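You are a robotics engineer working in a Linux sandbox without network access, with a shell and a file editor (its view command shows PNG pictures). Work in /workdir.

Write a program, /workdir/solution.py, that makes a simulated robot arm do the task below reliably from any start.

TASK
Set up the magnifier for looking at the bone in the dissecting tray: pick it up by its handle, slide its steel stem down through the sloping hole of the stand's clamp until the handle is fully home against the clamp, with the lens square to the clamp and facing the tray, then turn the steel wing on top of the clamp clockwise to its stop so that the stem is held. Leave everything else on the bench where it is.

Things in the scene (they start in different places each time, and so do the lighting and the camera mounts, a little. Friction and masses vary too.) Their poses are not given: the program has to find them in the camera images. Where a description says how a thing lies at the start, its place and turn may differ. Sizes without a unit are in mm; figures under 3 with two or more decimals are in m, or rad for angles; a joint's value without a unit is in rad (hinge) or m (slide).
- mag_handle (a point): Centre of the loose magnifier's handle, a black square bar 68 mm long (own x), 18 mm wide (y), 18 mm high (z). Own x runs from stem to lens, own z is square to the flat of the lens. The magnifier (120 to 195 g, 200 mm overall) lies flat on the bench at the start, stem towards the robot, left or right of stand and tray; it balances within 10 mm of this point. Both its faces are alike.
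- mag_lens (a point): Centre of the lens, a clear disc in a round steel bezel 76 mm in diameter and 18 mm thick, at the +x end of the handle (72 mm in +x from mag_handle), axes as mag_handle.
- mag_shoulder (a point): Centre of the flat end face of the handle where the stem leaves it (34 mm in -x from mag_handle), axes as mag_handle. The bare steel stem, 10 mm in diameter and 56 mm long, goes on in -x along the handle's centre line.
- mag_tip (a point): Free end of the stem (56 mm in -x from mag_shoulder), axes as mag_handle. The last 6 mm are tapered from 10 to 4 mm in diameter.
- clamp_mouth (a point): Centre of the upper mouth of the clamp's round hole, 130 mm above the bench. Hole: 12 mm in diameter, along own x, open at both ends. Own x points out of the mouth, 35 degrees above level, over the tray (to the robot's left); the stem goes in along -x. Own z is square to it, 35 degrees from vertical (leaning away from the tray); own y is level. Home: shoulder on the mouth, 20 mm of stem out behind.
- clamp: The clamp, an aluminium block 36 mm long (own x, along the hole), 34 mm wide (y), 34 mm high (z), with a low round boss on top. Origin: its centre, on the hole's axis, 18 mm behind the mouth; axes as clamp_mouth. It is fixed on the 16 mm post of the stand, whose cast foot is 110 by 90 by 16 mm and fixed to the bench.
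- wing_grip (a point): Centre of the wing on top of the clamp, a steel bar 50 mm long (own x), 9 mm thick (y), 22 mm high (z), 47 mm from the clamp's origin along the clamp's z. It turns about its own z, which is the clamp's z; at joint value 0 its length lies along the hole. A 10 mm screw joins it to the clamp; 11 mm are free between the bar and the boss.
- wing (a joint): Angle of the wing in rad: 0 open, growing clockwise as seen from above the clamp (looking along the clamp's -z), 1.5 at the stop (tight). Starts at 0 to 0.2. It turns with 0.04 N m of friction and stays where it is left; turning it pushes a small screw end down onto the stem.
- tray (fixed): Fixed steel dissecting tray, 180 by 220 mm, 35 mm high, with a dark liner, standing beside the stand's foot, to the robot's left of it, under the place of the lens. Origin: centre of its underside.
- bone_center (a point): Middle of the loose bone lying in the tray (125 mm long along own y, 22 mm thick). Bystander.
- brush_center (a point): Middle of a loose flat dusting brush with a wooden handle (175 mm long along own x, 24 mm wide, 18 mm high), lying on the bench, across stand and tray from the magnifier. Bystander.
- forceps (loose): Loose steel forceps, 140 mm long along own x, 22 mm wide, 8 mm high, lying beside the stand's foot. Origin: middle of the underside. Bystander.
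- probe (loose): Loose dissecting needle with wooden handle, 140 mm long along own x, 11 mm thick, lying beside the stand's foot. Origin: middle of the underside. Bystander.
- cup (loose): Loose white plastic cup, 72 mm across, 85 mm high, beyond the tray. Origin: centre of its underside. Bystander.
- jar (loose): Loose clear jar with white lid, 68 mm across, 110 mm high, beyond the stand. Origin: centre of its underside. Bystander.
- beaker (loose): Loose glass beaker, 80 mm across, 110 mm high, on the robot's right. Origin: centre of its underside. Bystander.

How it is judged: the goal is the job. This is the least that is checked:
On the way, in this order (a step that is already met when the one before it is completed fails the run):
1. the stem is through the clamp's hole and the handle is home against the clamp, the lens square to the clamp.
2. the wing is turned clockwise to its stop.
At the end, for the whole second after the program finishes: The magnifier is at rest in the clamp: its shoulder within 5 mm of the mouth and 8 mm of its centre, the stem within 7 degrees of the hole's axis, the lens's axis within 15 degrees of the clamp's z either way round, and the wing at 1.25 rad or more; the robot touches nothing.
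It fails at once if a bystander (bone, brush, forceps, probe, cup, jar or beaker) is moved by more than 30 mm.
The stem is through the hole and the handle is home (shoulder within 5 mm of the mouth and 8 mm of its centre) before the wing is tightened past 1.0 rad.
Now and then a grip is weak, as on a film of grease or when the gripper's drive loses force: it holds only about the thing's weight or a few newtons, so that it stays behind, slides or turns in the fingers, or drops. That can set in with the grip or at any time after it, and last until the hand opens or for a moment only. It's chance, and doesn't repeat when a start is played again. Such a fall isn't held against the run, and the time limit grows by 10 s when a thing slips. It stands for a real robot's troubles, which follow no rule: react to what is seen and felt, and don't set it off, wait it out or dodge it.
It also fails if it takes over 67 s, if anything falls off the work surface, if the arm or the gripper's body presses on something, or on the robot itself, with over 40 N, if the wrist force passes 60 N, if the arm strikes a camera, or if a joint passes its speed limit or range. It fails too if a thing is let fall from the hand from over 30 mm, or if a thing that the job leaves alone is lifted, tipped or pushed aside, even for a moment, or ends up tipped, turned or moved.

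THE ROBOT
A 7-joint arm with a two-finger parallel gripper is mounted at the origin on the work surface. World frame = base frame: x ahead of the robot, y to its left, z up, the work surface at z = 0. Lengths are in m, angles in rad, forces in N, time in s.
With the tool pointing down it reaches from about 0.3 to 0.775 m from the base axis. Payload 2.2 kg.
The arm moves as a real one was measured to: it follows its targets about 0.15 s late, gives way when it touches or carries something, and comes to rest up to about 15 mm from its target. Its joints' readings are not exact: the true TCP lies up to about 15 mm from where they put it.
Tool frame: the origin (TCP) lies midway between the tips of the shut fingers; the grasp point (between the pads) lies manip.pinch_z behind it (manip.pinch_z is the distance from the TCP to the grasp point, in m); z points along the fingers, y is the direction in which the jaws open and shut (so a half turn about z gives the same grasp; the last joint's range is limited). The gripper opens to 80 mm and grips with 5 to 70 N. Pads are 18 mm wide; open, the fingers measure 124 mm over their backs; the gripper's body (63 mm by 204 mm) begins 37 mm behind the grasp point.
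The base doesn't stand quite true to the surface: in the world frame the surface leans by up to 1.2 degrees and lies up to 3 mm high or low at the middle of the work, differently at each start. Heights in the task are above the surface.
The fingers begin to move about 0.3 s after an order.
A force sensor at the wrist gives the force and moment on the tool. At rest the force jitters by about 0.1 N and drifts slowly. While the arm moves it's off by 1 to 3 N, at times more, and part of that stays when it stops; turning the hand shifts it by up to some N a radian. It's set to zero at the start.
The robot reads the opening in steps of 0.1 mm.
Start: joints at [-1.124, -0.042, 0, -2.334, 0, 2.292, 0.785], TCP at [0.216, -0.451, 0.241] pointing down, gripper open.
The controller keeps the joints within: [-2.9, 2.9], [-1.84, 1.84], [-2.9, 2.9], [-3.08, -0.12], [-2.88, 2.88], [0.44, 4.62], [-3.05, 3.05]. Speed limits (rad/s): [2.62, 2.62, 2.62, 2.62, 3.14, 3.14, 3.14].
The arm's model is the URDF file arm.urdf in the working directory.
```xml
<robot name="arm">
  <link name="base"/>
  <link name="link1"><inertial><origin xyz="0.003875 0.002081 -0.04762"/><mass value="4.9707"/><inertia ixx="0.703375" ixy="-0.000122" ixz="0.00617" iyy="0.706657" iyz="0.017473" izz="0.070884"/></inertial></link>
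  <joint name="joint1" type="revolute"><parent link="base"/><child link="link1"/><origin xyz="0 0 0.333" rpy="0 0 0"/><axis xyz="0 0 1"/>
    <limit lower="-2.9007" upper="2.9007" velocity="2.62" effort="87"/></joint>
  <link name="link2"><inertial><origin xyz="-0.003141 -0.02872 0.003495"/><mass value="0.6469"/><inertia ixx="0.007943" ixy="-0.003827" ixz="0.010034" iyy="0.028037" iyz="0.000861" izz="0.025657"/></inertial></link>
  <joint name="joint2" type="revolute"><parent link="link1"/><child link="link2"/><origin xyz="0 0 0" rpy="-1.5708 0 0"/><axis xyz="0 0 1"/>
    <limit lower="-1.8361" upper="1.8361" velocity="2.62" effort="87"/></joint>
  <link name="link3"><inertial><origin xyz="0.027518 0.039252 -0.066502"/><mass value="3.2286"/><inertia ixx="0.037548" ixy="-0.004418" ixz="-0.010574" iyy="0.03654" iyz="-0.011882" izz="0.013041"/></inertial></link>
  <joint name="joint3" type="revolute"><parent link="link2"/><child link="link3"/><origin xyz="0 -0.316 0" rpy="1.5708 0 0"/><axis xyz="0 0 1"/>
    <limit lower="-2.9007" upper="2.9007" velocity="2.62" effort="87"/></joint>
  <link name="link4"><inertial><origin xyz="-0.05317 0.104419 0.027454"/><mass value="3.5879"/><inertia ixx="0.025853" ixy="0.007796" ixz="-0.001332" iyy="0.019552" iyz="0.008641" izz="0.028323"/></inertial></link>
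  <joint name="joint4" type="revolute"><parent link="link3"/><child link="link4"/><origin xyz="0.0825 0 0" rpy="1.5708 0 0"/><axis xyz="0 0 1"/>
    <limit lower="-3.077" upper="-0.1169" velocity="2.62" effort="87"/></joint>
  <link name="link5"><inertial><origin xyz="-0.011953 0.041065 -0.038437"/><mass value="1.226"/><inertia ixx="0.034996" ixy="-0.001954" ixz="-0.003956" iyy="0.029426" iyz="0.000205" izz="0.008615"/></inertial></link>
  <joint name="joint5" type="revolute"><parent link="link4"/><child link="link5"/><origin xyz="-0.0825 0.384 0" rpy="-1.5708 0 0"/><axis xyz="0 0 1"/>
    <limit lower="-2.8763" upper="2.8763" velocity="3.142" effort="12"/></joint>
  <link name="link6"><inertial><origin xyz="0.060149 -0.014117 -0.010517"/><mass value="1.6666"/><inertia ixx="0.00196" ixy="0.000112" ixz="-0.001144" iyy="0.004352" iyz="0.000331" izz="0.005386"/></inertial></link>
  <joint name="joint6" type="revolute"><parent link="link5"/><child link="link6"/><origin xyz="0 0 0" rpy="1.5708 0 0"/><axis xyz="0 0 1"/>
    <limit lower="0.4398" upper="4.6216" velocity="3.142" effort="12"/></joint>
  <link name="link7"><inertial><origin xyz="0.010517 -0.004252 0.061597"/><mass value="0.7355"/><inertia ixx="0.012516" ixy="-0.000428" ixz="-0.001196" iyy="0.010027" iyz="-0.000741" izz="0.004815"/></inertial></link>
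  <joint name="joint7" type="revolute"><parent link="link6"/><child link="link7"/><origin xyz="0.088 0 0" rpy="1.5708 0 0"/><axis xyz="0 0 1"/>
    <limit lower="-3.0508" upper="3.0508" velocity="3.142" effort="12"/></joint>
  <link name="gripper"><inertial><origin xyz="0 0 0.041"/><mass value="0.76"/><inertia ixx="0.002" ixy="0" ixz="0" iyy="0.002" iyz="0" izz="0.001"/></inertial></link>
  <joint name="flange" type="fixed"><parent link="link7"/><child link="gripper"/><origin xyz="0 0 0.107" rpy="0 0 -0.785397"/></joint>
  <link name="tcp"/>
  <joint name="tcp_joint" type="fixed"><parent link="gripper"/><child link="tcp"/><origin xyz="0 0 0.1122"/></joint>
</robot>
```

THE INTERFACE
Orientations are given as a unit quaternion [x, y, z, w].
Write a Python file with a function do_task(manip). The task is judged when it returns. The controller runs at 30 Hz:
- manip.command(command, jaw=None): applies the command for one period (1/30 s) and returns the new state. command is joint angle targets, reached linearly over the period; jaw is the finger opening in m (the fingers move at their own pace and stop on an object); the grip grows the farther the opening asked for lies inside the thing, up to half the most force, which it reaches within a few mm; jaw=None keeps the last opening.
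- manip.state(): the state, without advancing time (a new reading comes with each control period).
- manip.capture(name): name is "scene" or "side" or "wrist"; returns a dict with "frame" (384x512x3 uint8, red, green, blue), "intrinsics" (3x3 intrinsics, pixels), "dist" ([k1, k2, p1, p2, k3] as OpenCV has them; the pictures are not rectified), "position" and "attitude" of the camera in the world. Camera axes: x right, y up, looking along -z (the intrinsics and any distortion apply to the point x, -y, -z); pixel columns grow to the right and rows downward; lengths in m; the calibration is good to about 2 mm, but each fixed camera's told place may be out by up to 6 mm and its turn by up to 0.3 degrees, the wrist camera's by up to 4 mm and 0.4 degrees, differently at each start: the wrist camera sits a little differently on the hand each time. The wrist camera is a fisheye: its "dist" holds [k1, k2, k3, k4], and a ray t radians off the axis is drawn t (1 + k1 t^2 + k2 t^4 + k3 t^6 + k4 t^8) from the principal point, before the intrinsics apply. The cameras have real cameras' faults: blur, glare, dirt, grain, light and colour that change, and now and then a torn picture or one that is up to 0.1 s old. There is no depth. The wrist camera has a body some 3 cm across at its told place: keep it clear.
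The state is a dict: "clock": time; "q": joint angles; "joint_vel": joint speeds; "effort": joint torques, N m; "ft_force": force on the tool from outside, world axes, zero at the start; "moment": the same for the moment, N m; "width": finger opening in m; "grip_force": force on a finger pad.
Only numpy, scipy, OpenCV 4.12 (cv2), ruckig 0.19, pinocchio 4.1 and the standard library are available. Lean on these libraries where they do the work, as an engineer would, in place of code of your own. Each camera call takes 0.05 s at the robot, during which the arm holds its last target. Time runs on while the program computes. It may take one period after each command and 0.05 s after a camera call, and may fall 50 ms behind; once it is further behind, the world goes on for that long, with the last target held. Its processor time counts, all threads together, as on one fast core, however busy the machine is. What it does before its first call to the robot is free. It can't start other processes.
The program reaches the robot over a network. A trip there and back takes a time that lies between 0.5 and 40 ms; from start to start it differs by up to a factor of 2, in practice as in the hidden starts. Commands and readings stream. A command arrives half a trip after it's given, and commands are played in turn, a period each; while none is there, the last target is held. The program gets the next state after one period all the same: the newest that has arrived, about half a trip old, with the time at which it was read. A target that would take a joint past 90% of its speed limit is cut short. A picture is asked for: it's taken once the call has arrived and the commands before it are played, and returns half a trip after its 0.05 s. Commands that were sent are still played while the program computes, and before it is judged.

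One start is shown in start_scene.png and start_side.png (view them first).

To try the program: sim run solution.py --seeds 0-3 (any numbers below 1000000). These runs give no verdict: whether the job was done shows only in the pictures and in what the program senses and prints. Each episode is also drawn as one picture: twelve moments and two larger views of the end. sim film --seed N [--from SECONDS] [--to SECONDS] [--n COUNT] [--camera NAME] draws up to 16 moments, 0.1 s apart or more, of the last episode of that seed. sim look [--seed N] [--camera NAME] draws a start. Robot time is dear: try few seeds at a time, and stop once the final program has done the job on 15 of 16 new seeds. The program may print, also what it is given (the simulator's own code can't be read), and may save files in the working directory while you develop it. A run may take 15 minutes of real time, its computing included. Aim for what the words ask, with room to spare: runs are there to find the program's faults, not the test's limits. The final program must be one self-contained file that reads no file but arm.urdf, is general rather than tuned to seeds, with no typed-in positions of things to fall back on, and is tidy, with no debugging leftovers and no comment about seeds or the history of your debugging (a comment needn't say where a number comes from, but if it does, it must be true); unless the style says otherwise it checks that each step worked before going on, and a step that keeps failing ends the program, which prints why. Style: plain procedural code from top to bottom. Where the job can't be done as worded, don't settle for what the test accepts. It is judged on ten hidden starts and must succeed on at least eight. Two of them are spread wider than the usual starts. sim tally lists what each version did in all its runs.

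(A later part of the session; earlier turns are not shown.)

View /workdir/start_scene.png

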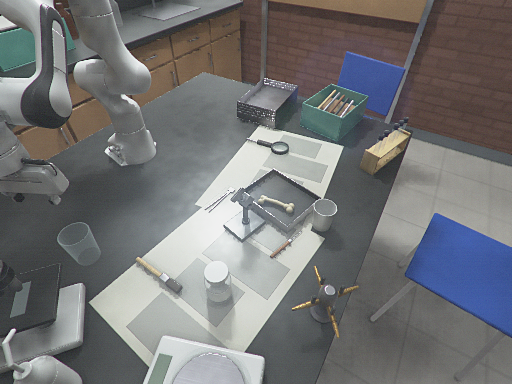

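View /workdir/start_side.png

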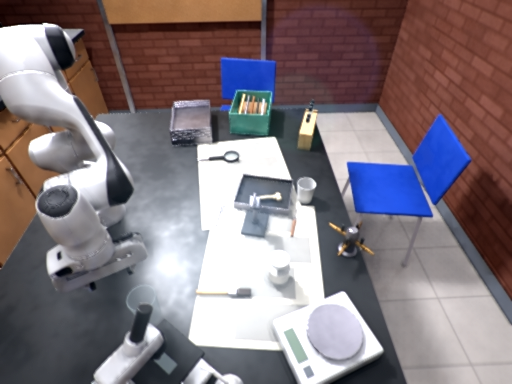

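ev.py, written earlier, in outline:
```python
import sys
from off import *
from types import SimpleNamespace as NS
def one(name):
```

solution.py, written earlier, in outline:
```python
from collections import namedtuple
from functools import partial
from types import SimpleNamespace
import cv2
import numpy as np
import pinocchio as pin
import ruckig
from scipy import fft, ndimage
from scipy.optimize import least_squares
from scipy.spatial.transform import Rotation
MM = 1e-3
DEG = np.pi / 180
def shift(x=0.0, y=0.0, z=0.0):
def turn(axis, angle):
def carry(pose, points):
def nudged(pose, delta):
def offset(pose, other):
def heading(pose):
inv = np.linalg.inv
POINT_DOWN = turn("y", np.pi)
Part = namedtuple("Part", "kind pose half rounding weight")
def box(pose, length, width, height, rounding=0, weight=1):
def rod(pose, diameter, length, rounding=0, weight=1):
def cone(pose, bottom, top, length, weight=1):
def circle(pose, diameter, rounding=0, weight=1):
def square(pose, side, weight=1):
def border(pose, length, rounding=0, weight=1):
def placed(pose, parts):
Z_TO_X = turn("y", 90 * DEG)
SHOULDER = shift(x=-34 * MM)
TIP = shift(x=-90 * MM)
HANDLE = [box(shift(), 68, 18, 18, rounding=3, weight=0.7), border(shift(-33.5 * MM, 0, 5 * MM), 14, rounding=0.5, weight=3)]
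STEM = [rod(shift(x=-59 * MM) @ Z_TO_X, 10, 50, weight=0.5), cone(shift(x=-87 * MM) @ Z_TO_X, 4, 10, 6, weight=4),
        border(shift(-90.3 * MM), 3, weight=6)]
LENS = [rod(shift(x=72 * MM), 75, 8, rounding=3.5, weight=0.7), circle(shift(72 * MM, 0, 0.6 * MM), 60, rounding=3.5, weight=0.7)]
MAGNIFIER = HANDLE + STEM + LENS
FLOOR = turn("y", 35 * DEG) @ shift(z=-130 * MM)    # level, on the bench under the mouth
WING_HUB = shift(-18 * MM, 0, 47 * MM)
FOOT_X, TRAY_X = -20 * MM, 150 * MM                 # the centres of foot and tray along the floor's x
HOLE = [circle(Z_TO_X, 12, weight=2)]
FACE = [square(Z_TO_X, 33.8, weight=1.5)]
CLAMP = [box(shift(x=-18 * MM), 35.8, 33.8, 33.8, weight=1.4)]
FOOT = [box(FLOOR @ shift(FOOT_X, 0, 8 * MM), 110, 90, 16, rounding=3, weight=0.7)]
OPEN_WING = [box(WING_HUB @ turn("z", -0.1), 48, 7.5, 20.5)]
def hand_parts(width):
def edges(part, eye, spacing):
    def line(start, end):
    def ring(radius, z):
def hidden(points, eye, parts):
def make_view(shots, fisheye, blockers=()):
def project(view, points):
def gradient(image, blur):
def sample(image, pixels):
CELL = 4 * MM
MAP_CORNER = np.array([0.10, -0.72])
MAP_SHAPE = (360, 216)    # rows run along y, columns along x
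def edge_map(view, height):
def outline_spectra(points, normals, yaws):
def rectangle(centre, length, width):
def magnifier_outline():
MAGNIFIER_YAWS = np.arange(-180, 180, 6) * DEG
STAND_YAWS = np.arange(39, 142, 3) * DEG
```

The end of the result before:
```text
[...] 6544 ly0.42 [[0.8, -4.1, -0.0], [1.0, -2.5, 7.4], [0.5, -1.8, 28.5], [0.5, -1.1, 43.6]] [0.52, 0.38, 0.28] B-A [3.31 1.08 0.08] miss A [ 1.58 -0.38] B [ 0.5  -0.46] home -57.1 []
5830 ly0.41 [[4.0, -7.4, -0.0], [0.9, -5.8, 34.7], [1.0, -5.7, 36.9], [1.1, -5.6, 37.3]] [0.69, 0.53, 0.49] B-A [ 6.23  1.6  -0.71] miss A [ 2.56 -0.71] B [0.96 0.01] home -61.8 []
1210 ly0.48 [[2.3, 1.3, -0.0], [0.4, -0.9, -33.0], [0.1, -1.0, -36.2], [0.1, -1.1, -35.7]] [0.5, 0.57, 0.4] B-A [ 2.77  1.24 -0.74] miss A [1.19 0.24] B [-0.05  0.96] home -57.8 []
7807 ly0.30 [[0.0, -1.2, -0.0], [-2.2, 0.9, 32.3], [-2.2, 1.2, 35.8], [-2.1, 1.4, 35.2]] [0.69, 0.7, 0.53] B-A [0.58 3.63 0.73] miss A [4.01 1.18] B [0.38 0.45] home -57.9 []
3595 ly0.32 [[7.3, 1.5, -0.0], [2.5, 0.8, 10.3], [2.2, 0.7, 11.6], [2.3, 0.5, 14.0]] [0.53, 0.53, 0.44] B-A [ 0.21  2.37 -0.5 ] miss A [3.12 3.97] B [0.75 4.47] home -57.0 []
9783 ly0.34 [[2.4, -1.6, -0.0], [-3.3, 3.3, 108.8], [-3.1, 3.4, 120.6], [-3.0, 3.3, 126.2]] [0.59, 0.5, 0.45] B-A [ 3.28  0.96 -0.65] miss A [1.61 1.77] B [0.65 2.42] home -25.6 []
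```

```bash
cd /workdir; OMP_NUM_THREADS=1 python3 ev.py 5830 3595 7807 9947 8006 6544 >/dev/null
```

View /workdir/m1.png

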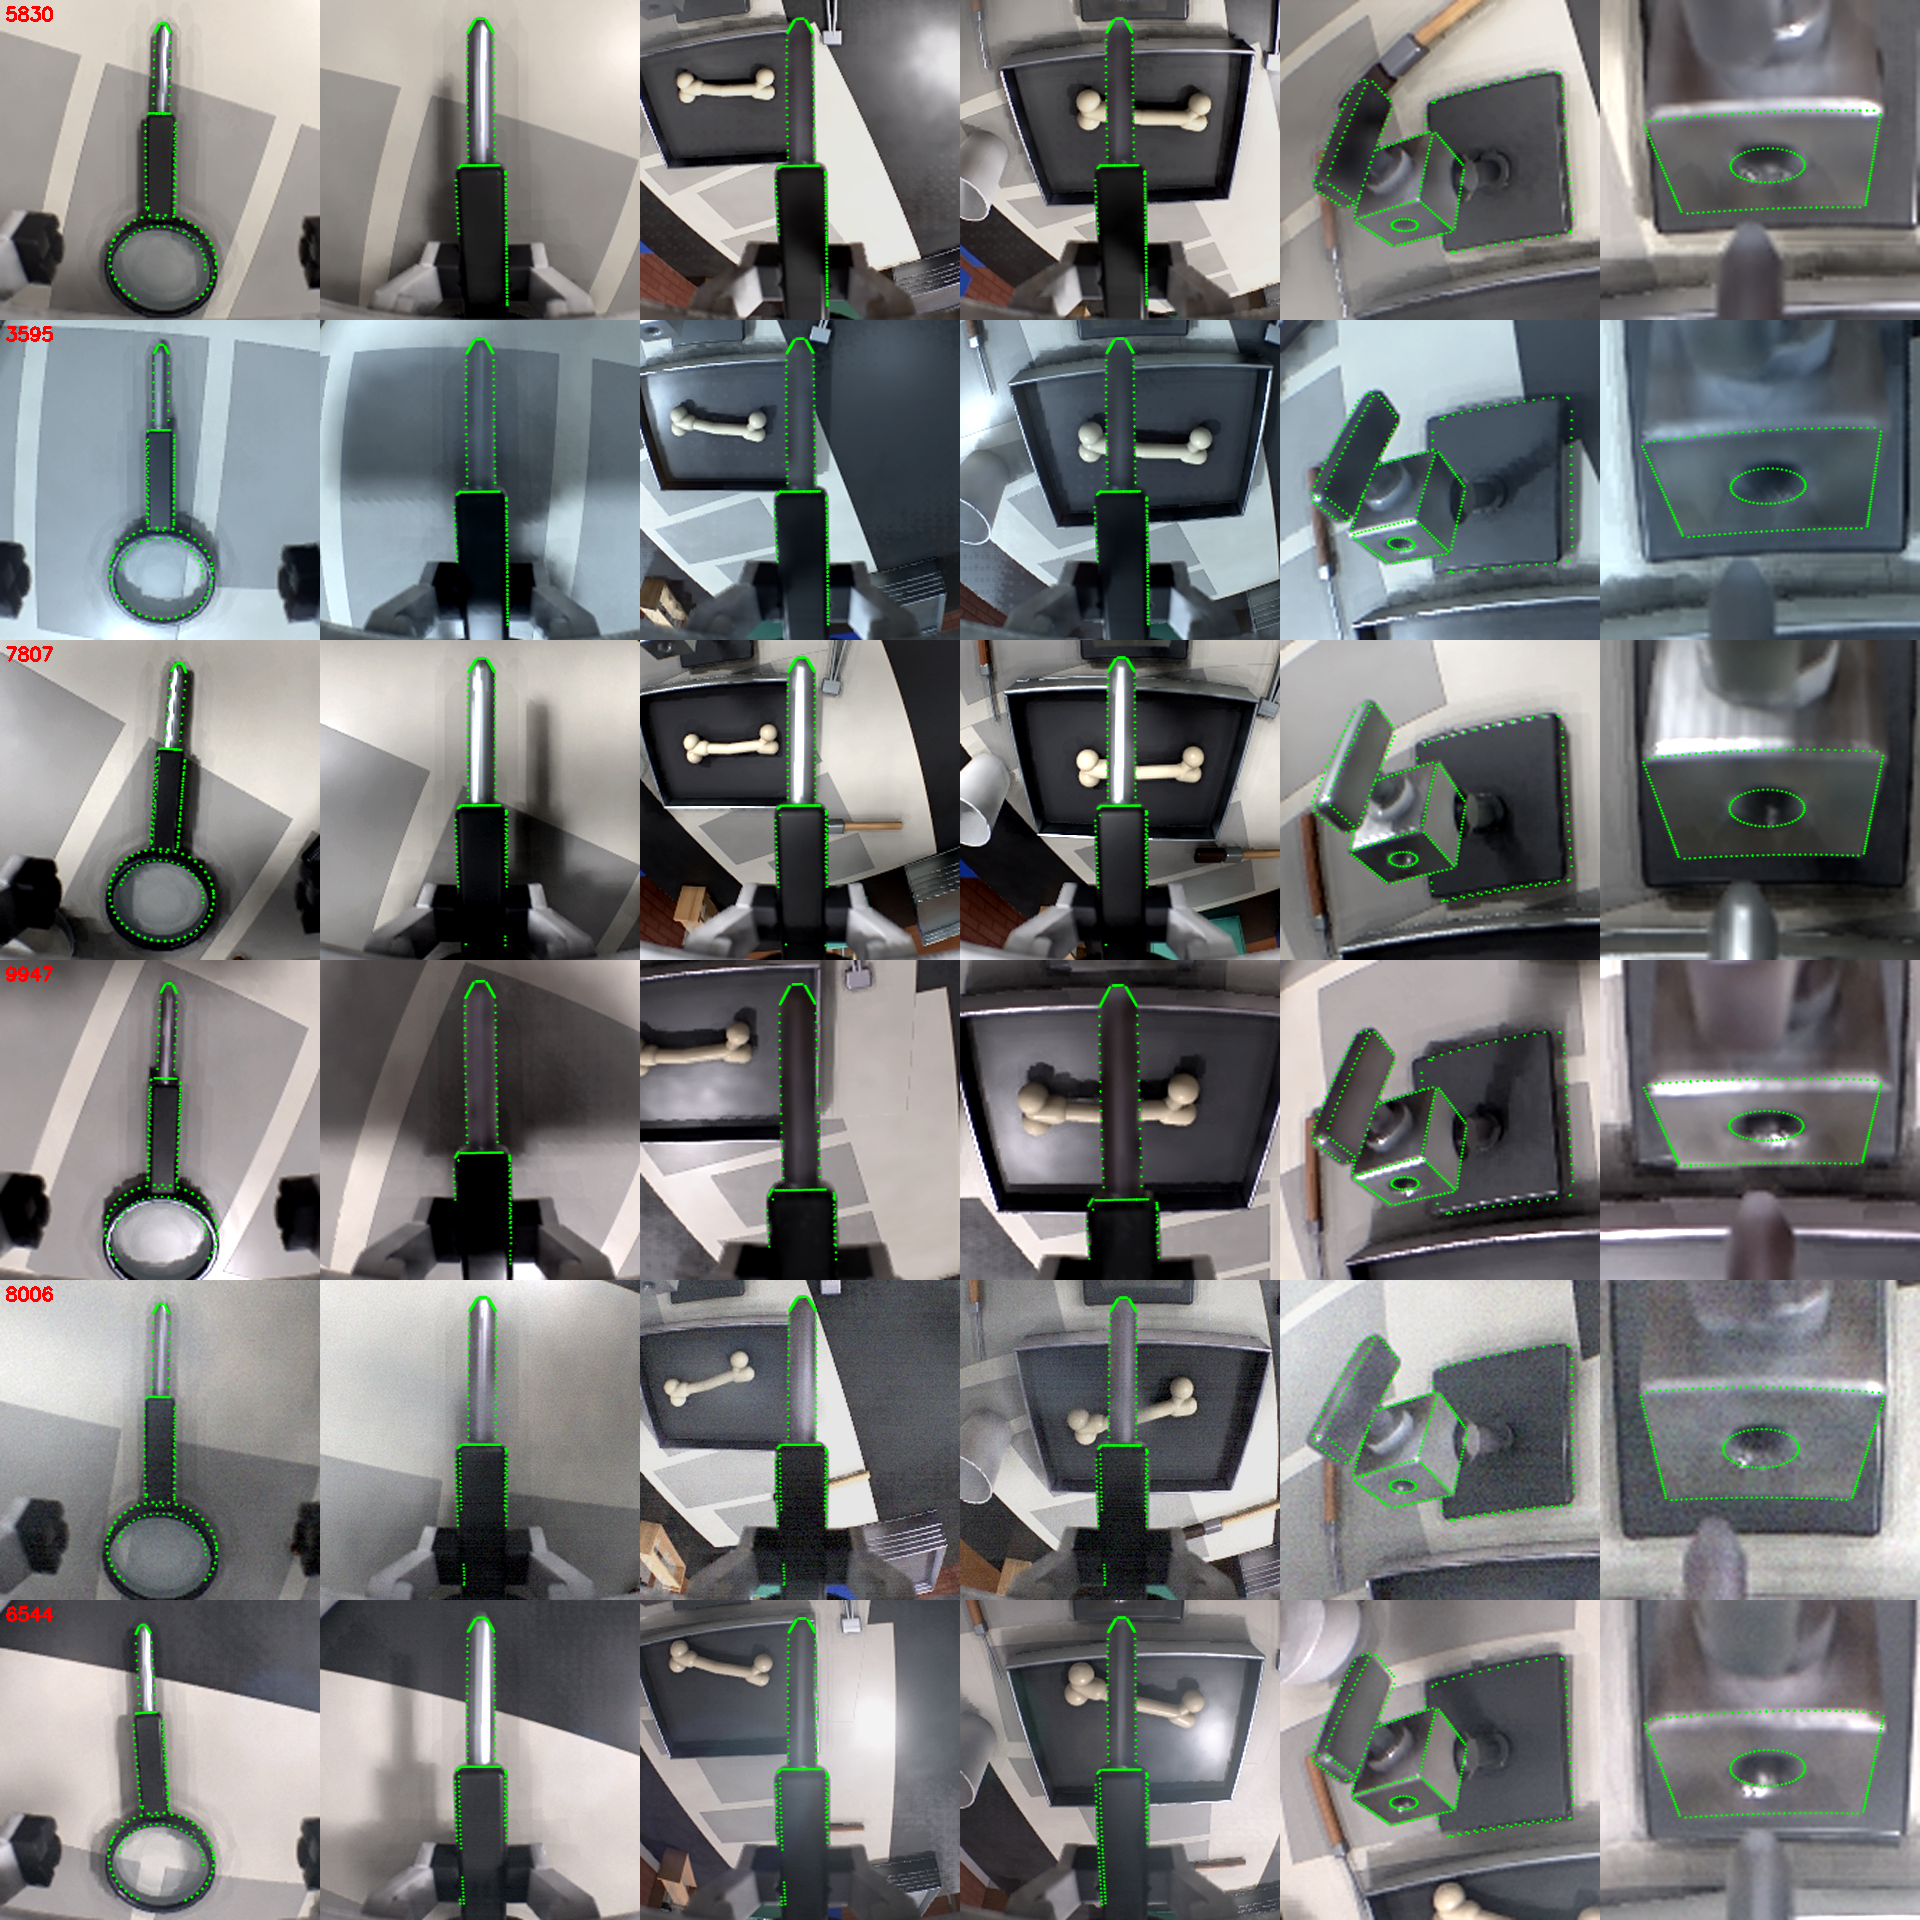

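```bash
cd /workdir; cat > t10.py <<'EOF'
from ev import *
import solution as S
def prep(name):
    idx=RUNS[name]; L=pickle.load(open(glob.glob(f'd/run_*{name}.pkl')[-1],'rb'))
    W=[x for x in L['caps'] if x[0]=='wrist']
    def view(i):
        c,s=W[2*i+1][1:]; H=tool_pose(s['q']); v=make_view([W[2*i][1],c],True,placed(H,hand_parts(s['width']))); v['hand']=H; v['frame']=c['frame']; v['t']=s['clock']; return v
    hv,lv,av,bv,ev=[view(i) for i in idx]
    FV=[make_view([x[1] for x in L['caps'] if x[0]==n][:2],False) for n in('scene','side')]
    mouth=spot_stand(FV)[0]; arm=NS(state=dict(width=.018,grip_force=35),held_views=[]); h=inv(GRASP)
    for v in (lv,av,bv): h=held_pose(arm,v,h)
    after=[tool_pose(s['q']) for c,j,s,q in L['cmd'] if ev['t']<s['clock']<ev['t']+2.6]
    return mouth,h,blocked(av,placed(av['hand']@h,MAGNIFIER)),blocked(bv,placed(bv['hand']@h,MAGNIFIER)),ev['hand']@h@TIP,[a@h@TIP for a in after]
top=lambda z,w=2:border(shift(z=z*MM)@Z_TO_X,30,rounding=.01,weight=w)
sides=[border(shift(y=s*16.9*MM)@turn('x',90*DEG),32,weight=1.5) for s in(-1,1)]+[border(shift(z=-16.7*MM),32,weight=1.5)]
brow=[border(shift(z=5*MM)@Z_TO_X,7,rounding=.01,weight=4)]
V={'old':(CLAMP+HOLE+FOOT+OPEN_WING,FACE+HOLE,1.5),
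   'ridge':(CLAMP+HOLE+FOOT+OPEN_WING,[top(15.5)]+sides+HOLE,1.5),
   'brow':(CLAMP+HOLE+FOOT+OPEN_WING,[top(15.5)]+sides+HOLE+brow,2),
   'browA':(CLAMP+HOLE+FOOT+OPEN_WING+[top(15.5)]+brow,[top(15.5)]+sides+HOLE+brow,2),
   'browA3':(CLAMP+HOLE+FOOT+OPEN_WING+[top(15.5)]+brow,[top(15.5)]+sides+HOLE+brow,3)}
def one(name):
    mouth,h,av,bv,tip,after=prep(name); R={}
    for k,(PA,PB,sz) in V.items():
        R[k]=[]
        for r in range(3):
            A=fit_pose(av,mouth,PA,13,[1.5,1.5,3]); B=fit_pose(blocked(bv,placed(A,OPEN_WING)),A,PB,[2.5,3,sz],.2)
            R[k].append(np.r_[offset(A,tip)[:3]-offset(B,tip)[:3],offset(A,tip)[2],offset(B,tip)[1:3],min(offset(B,a)[0] for a in after)+.057]*1e3)
    return R
if __name__=='__main__':
    from multiprocessing import Pool
    N=[n for n in RUNS if n!='6939']; R=Pool(4).map(one,N)
    np.set_printoptions(precision=1,linewidth=250)
    print(N)
    for k in V:
        X=np.array([r[k] for r in R]); print(k)
        for j,l in ((3,'Az'),(4,'By'),(5,'Bz'),(6,'home')): print(' ',l,'|'.join(' '.join(f'{x:4.1f}' for x in row) for row in X[:,:,j]),f' mean {np.median(X[:,:,j]):.1f} sd {X[:,:,j].std():.1f}')
EOF
OMP_NUM_THREADS=1 python3 t10.py
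```

```text
['9947', '7661', '8006', '6544', '5830', '1210', '7807', '3595', '9783']
old
  Az  1.9  1.9  1.9| 0.2  0.2  0.1| 1.6  1.5  1.5|-0.0  0.1 -0.1|-1.1 -1.1 -1.0|-0.2  0.2 -0.2| 0.8  1.2  1.1| 4.1  4.1  4.1| 1.6  1.6  1.7  mean 1.1 sd 1.4
  By  0.8  0.8  0.8|-0.4 -0.4 -0.4| 0.6  0.6  0.6| 0.5  0.5  0.5| 2.9  1.0  1.1|-0.0 -0.1 -0.1| 0.2  0.4  0.4| 0.8  0.7  0.8| 0.6  0.6  0.6  mean 0.6 sd 0.6
  Bz  2.2  2.2  2.2|-0.4 -0.4 -0.5| 2.2  2.1  2.1|-0.1 -0.0 -0.2|-0.2 -0.4 -0.4|-0.7  0.9  0.7| 0.3  0.4  0.3| 4.6  4.6  4.6| 1.1  2.2  1.2  mean 0.7 sd 1.6
  home  1.2  1.2  1.2| 0.4  0.4  0.4|-0.1 -0.2 -0.1|-0.1 -0.1 -0.2|-4.6 -5.0 -5.1|-0.6 -0.8 -0.9|-0.9 -0.9 -1.0| 0.0 -0.0 -0.0|32.4 31.3 32.4  mean -0.1 sd 10.4
ridge
  Az  1.9  1.9  1.9| 0.2  0.2  0.3| 1.6  1.5  1.5|-0.1 -0.2 -0.1|-1.1 -1.1 -1.1| 0.3 -0.0 -0.1| 1.0  1.3  1.3| 4.1  4.0  4.2| 1.6  1.6  1.6  mean 1.3 sd 1.4
  By  0.6  0.6  0.6|-0.3 -0.3 -0.3| 0.5  0.6  0.6| 0.5  0.5  0.5| 0.1  0.1  0.1|-0.0 -0.0 -0.0| 0.4  0.4  0.4| 0.8  0.8  0.8| 0.6  0.6  0.6  mean 0.5 sd 0.3
  Bz  2.8  2.8  2.8| 0.0  0.1  0.1| 1.2  1.1  1.1| 0.5  0.3  0.3|-1.0 -1.0 -1.0| 0.0  0.1  0.1|-0.0  0.3  0.3| 4.0  3.8  4.0| 1.5  1.6  1.5  mean 0.3 sd 1.4
  home  0.7  0.7  0.7| 0.0  0.0  0.1|-0.2 -0.3 -0.3|-0.5 -0.5 -0.5|-0.7 -0.7 -0.7|-0.7 -0.7 -0.8|-1.0 -0.9 -0.9| 0.4  0.3  0.4|31.6 31.6 31.6  mean -0.3 sd 10.0
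brow
  Az  1.9  2.0  1.9| 0.2  0.2  0.2| 1.3  1.6  1.5| 0.0  0.0  0.1|-1.1 -1.0 -1.1|-0.1  0.1  0.3| 1.1  0.3  1.1| 4.2  4.1  4.1| 1.5  1.6  1.4  mean 1.1 sd 1.4
  By  0.7  0.8  0.7|-0.4 -0.4 -0.4| 0.5  0.5  0.5| 0.6  0.5  0.6| 0.0  0.1  0.1|-0.0 -0.1 -0.0| 0.3  0.3  0.3| 0.9  0.8  0.8| 0.6  0.6  0.6  mean 0.5 sd 0.4
  Bz  3.1  3.2  3.0| 0.2  0.1  0.1| 1.0  1.0  1.0| 0.7  0.7  0.7|-0.9 -0.9 -0.9| 0.0 -0.0  0.1|-0.8 -1.3 -0.8| 4.0  3.9  3.9| 1.4  1.5  1.4  mean 0.7 sd 1.6
  home  1.0  1.1  1.0| 0.2  0.2  0.2|-0.3 -0.3 -0.3|-0.2 -0.2 -0.2|-0.5 -0.5 -0.5|-0.7 -0.6 -0.6|-1.1 -1.3 -1.1| 0.5  0.5  0.5|31.7 31.7 31.6  mean -0.2 sd 10.0
browA
  Az  1.6  1.5  1.5| 0.2  0.2  0.2| 1.5  1.5  1.6|-0.5 -0.3 -0.3|-1.0 -1.1 -1.0| 0.3  0.7  0.3|-0.1  1.1  1.1| 3.5  3.0  3.0| 1.6  1.7  1.6  mean 1.1 sd 1.2
  By  0.6  0.6  0.6|-0.4 -0.4 -0.4| 0.5  0.5  0.5| 0.5  0.5  0.5| 0.1  0.0  0.0|-0.1 -0.0 -0.0|-0.1  0.3  0.3| 0.9  0.9  0.9| 0.6  0.6  0.6  mean 0.5 sd 0.4
  Bz  2.8  2.7  2.7| 0.1  0.2  0.2| 1.0  1.0  1.0|-0.0  0.0  0.0|-0.9 -0.9 -0.9|-0.1  0.0 -0.1|-1.3 -0.7 -0.6| 3.1  2.5  2.5| 1.5  1.6  1.5  mean 0.2 sd 1.3
  home  0.9  0.9  0.8| 0.2  0.2  0.2|-0.3 -0.3 -0.3|-0.3 -0.1 -0.1|-0.5 -0.5 -0.5|-0.6 -0.6 -0.6|-1.4 -1.1 -1.1| 0.3  0.2  0.2|31.7 31.7 31.7  mean -0.1 sd 10.0
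browA3
  Az  1.6  1.6  1.6| 0.2  0.1  0.2| 1.5  1.4  1.5|-0.5 -0.4 -0.2|-1.1 -1.0 -1.0| 0.5  0.5  0.3| 0.1  1.1 -0.2| 3.7  3.6  3.0| 1.7  1.5  1.6  mean 0.5 sd 1.3
  By  0.8  0.8  0.8|-0.4 -0.3 -0.4| 0.5  0.5  0.5| 0.5  0.5  0.5| 0.0  0.0  0.0|-0.0 -0.0 -0.1|-0.2  0.3 -0.2| 1.0  2.4  2.4| 0.6  0.6  0.6  mean 0.5 sd 0.7
  Bz  3.7  3.8  3.7| 0.1  0.0  0.1| 0.9  0.9  0.9| 0.2  0.1  0.6|-0.9 -0.8 -0.8|-0.2 -0.3 -0.3|-1.5 -1.2 -1.7| 3.1  2.6  1.4| 1.5  1.4  1.5  mean 0.2 sd 1.6
  home  1.2  1.3  1.3| 0.2  0.1  0.2|-0.4 -0.4 -0.3|-0.2 -0.0 -0.1|-0.5 -0.5 -0.5|-0.7 -0.7 -0.7|-1.6 -1.4 -1.7| 0.3 -0.1 -0.5|31.7 31.7 31.7  mean -0.2 sd 10.1
```

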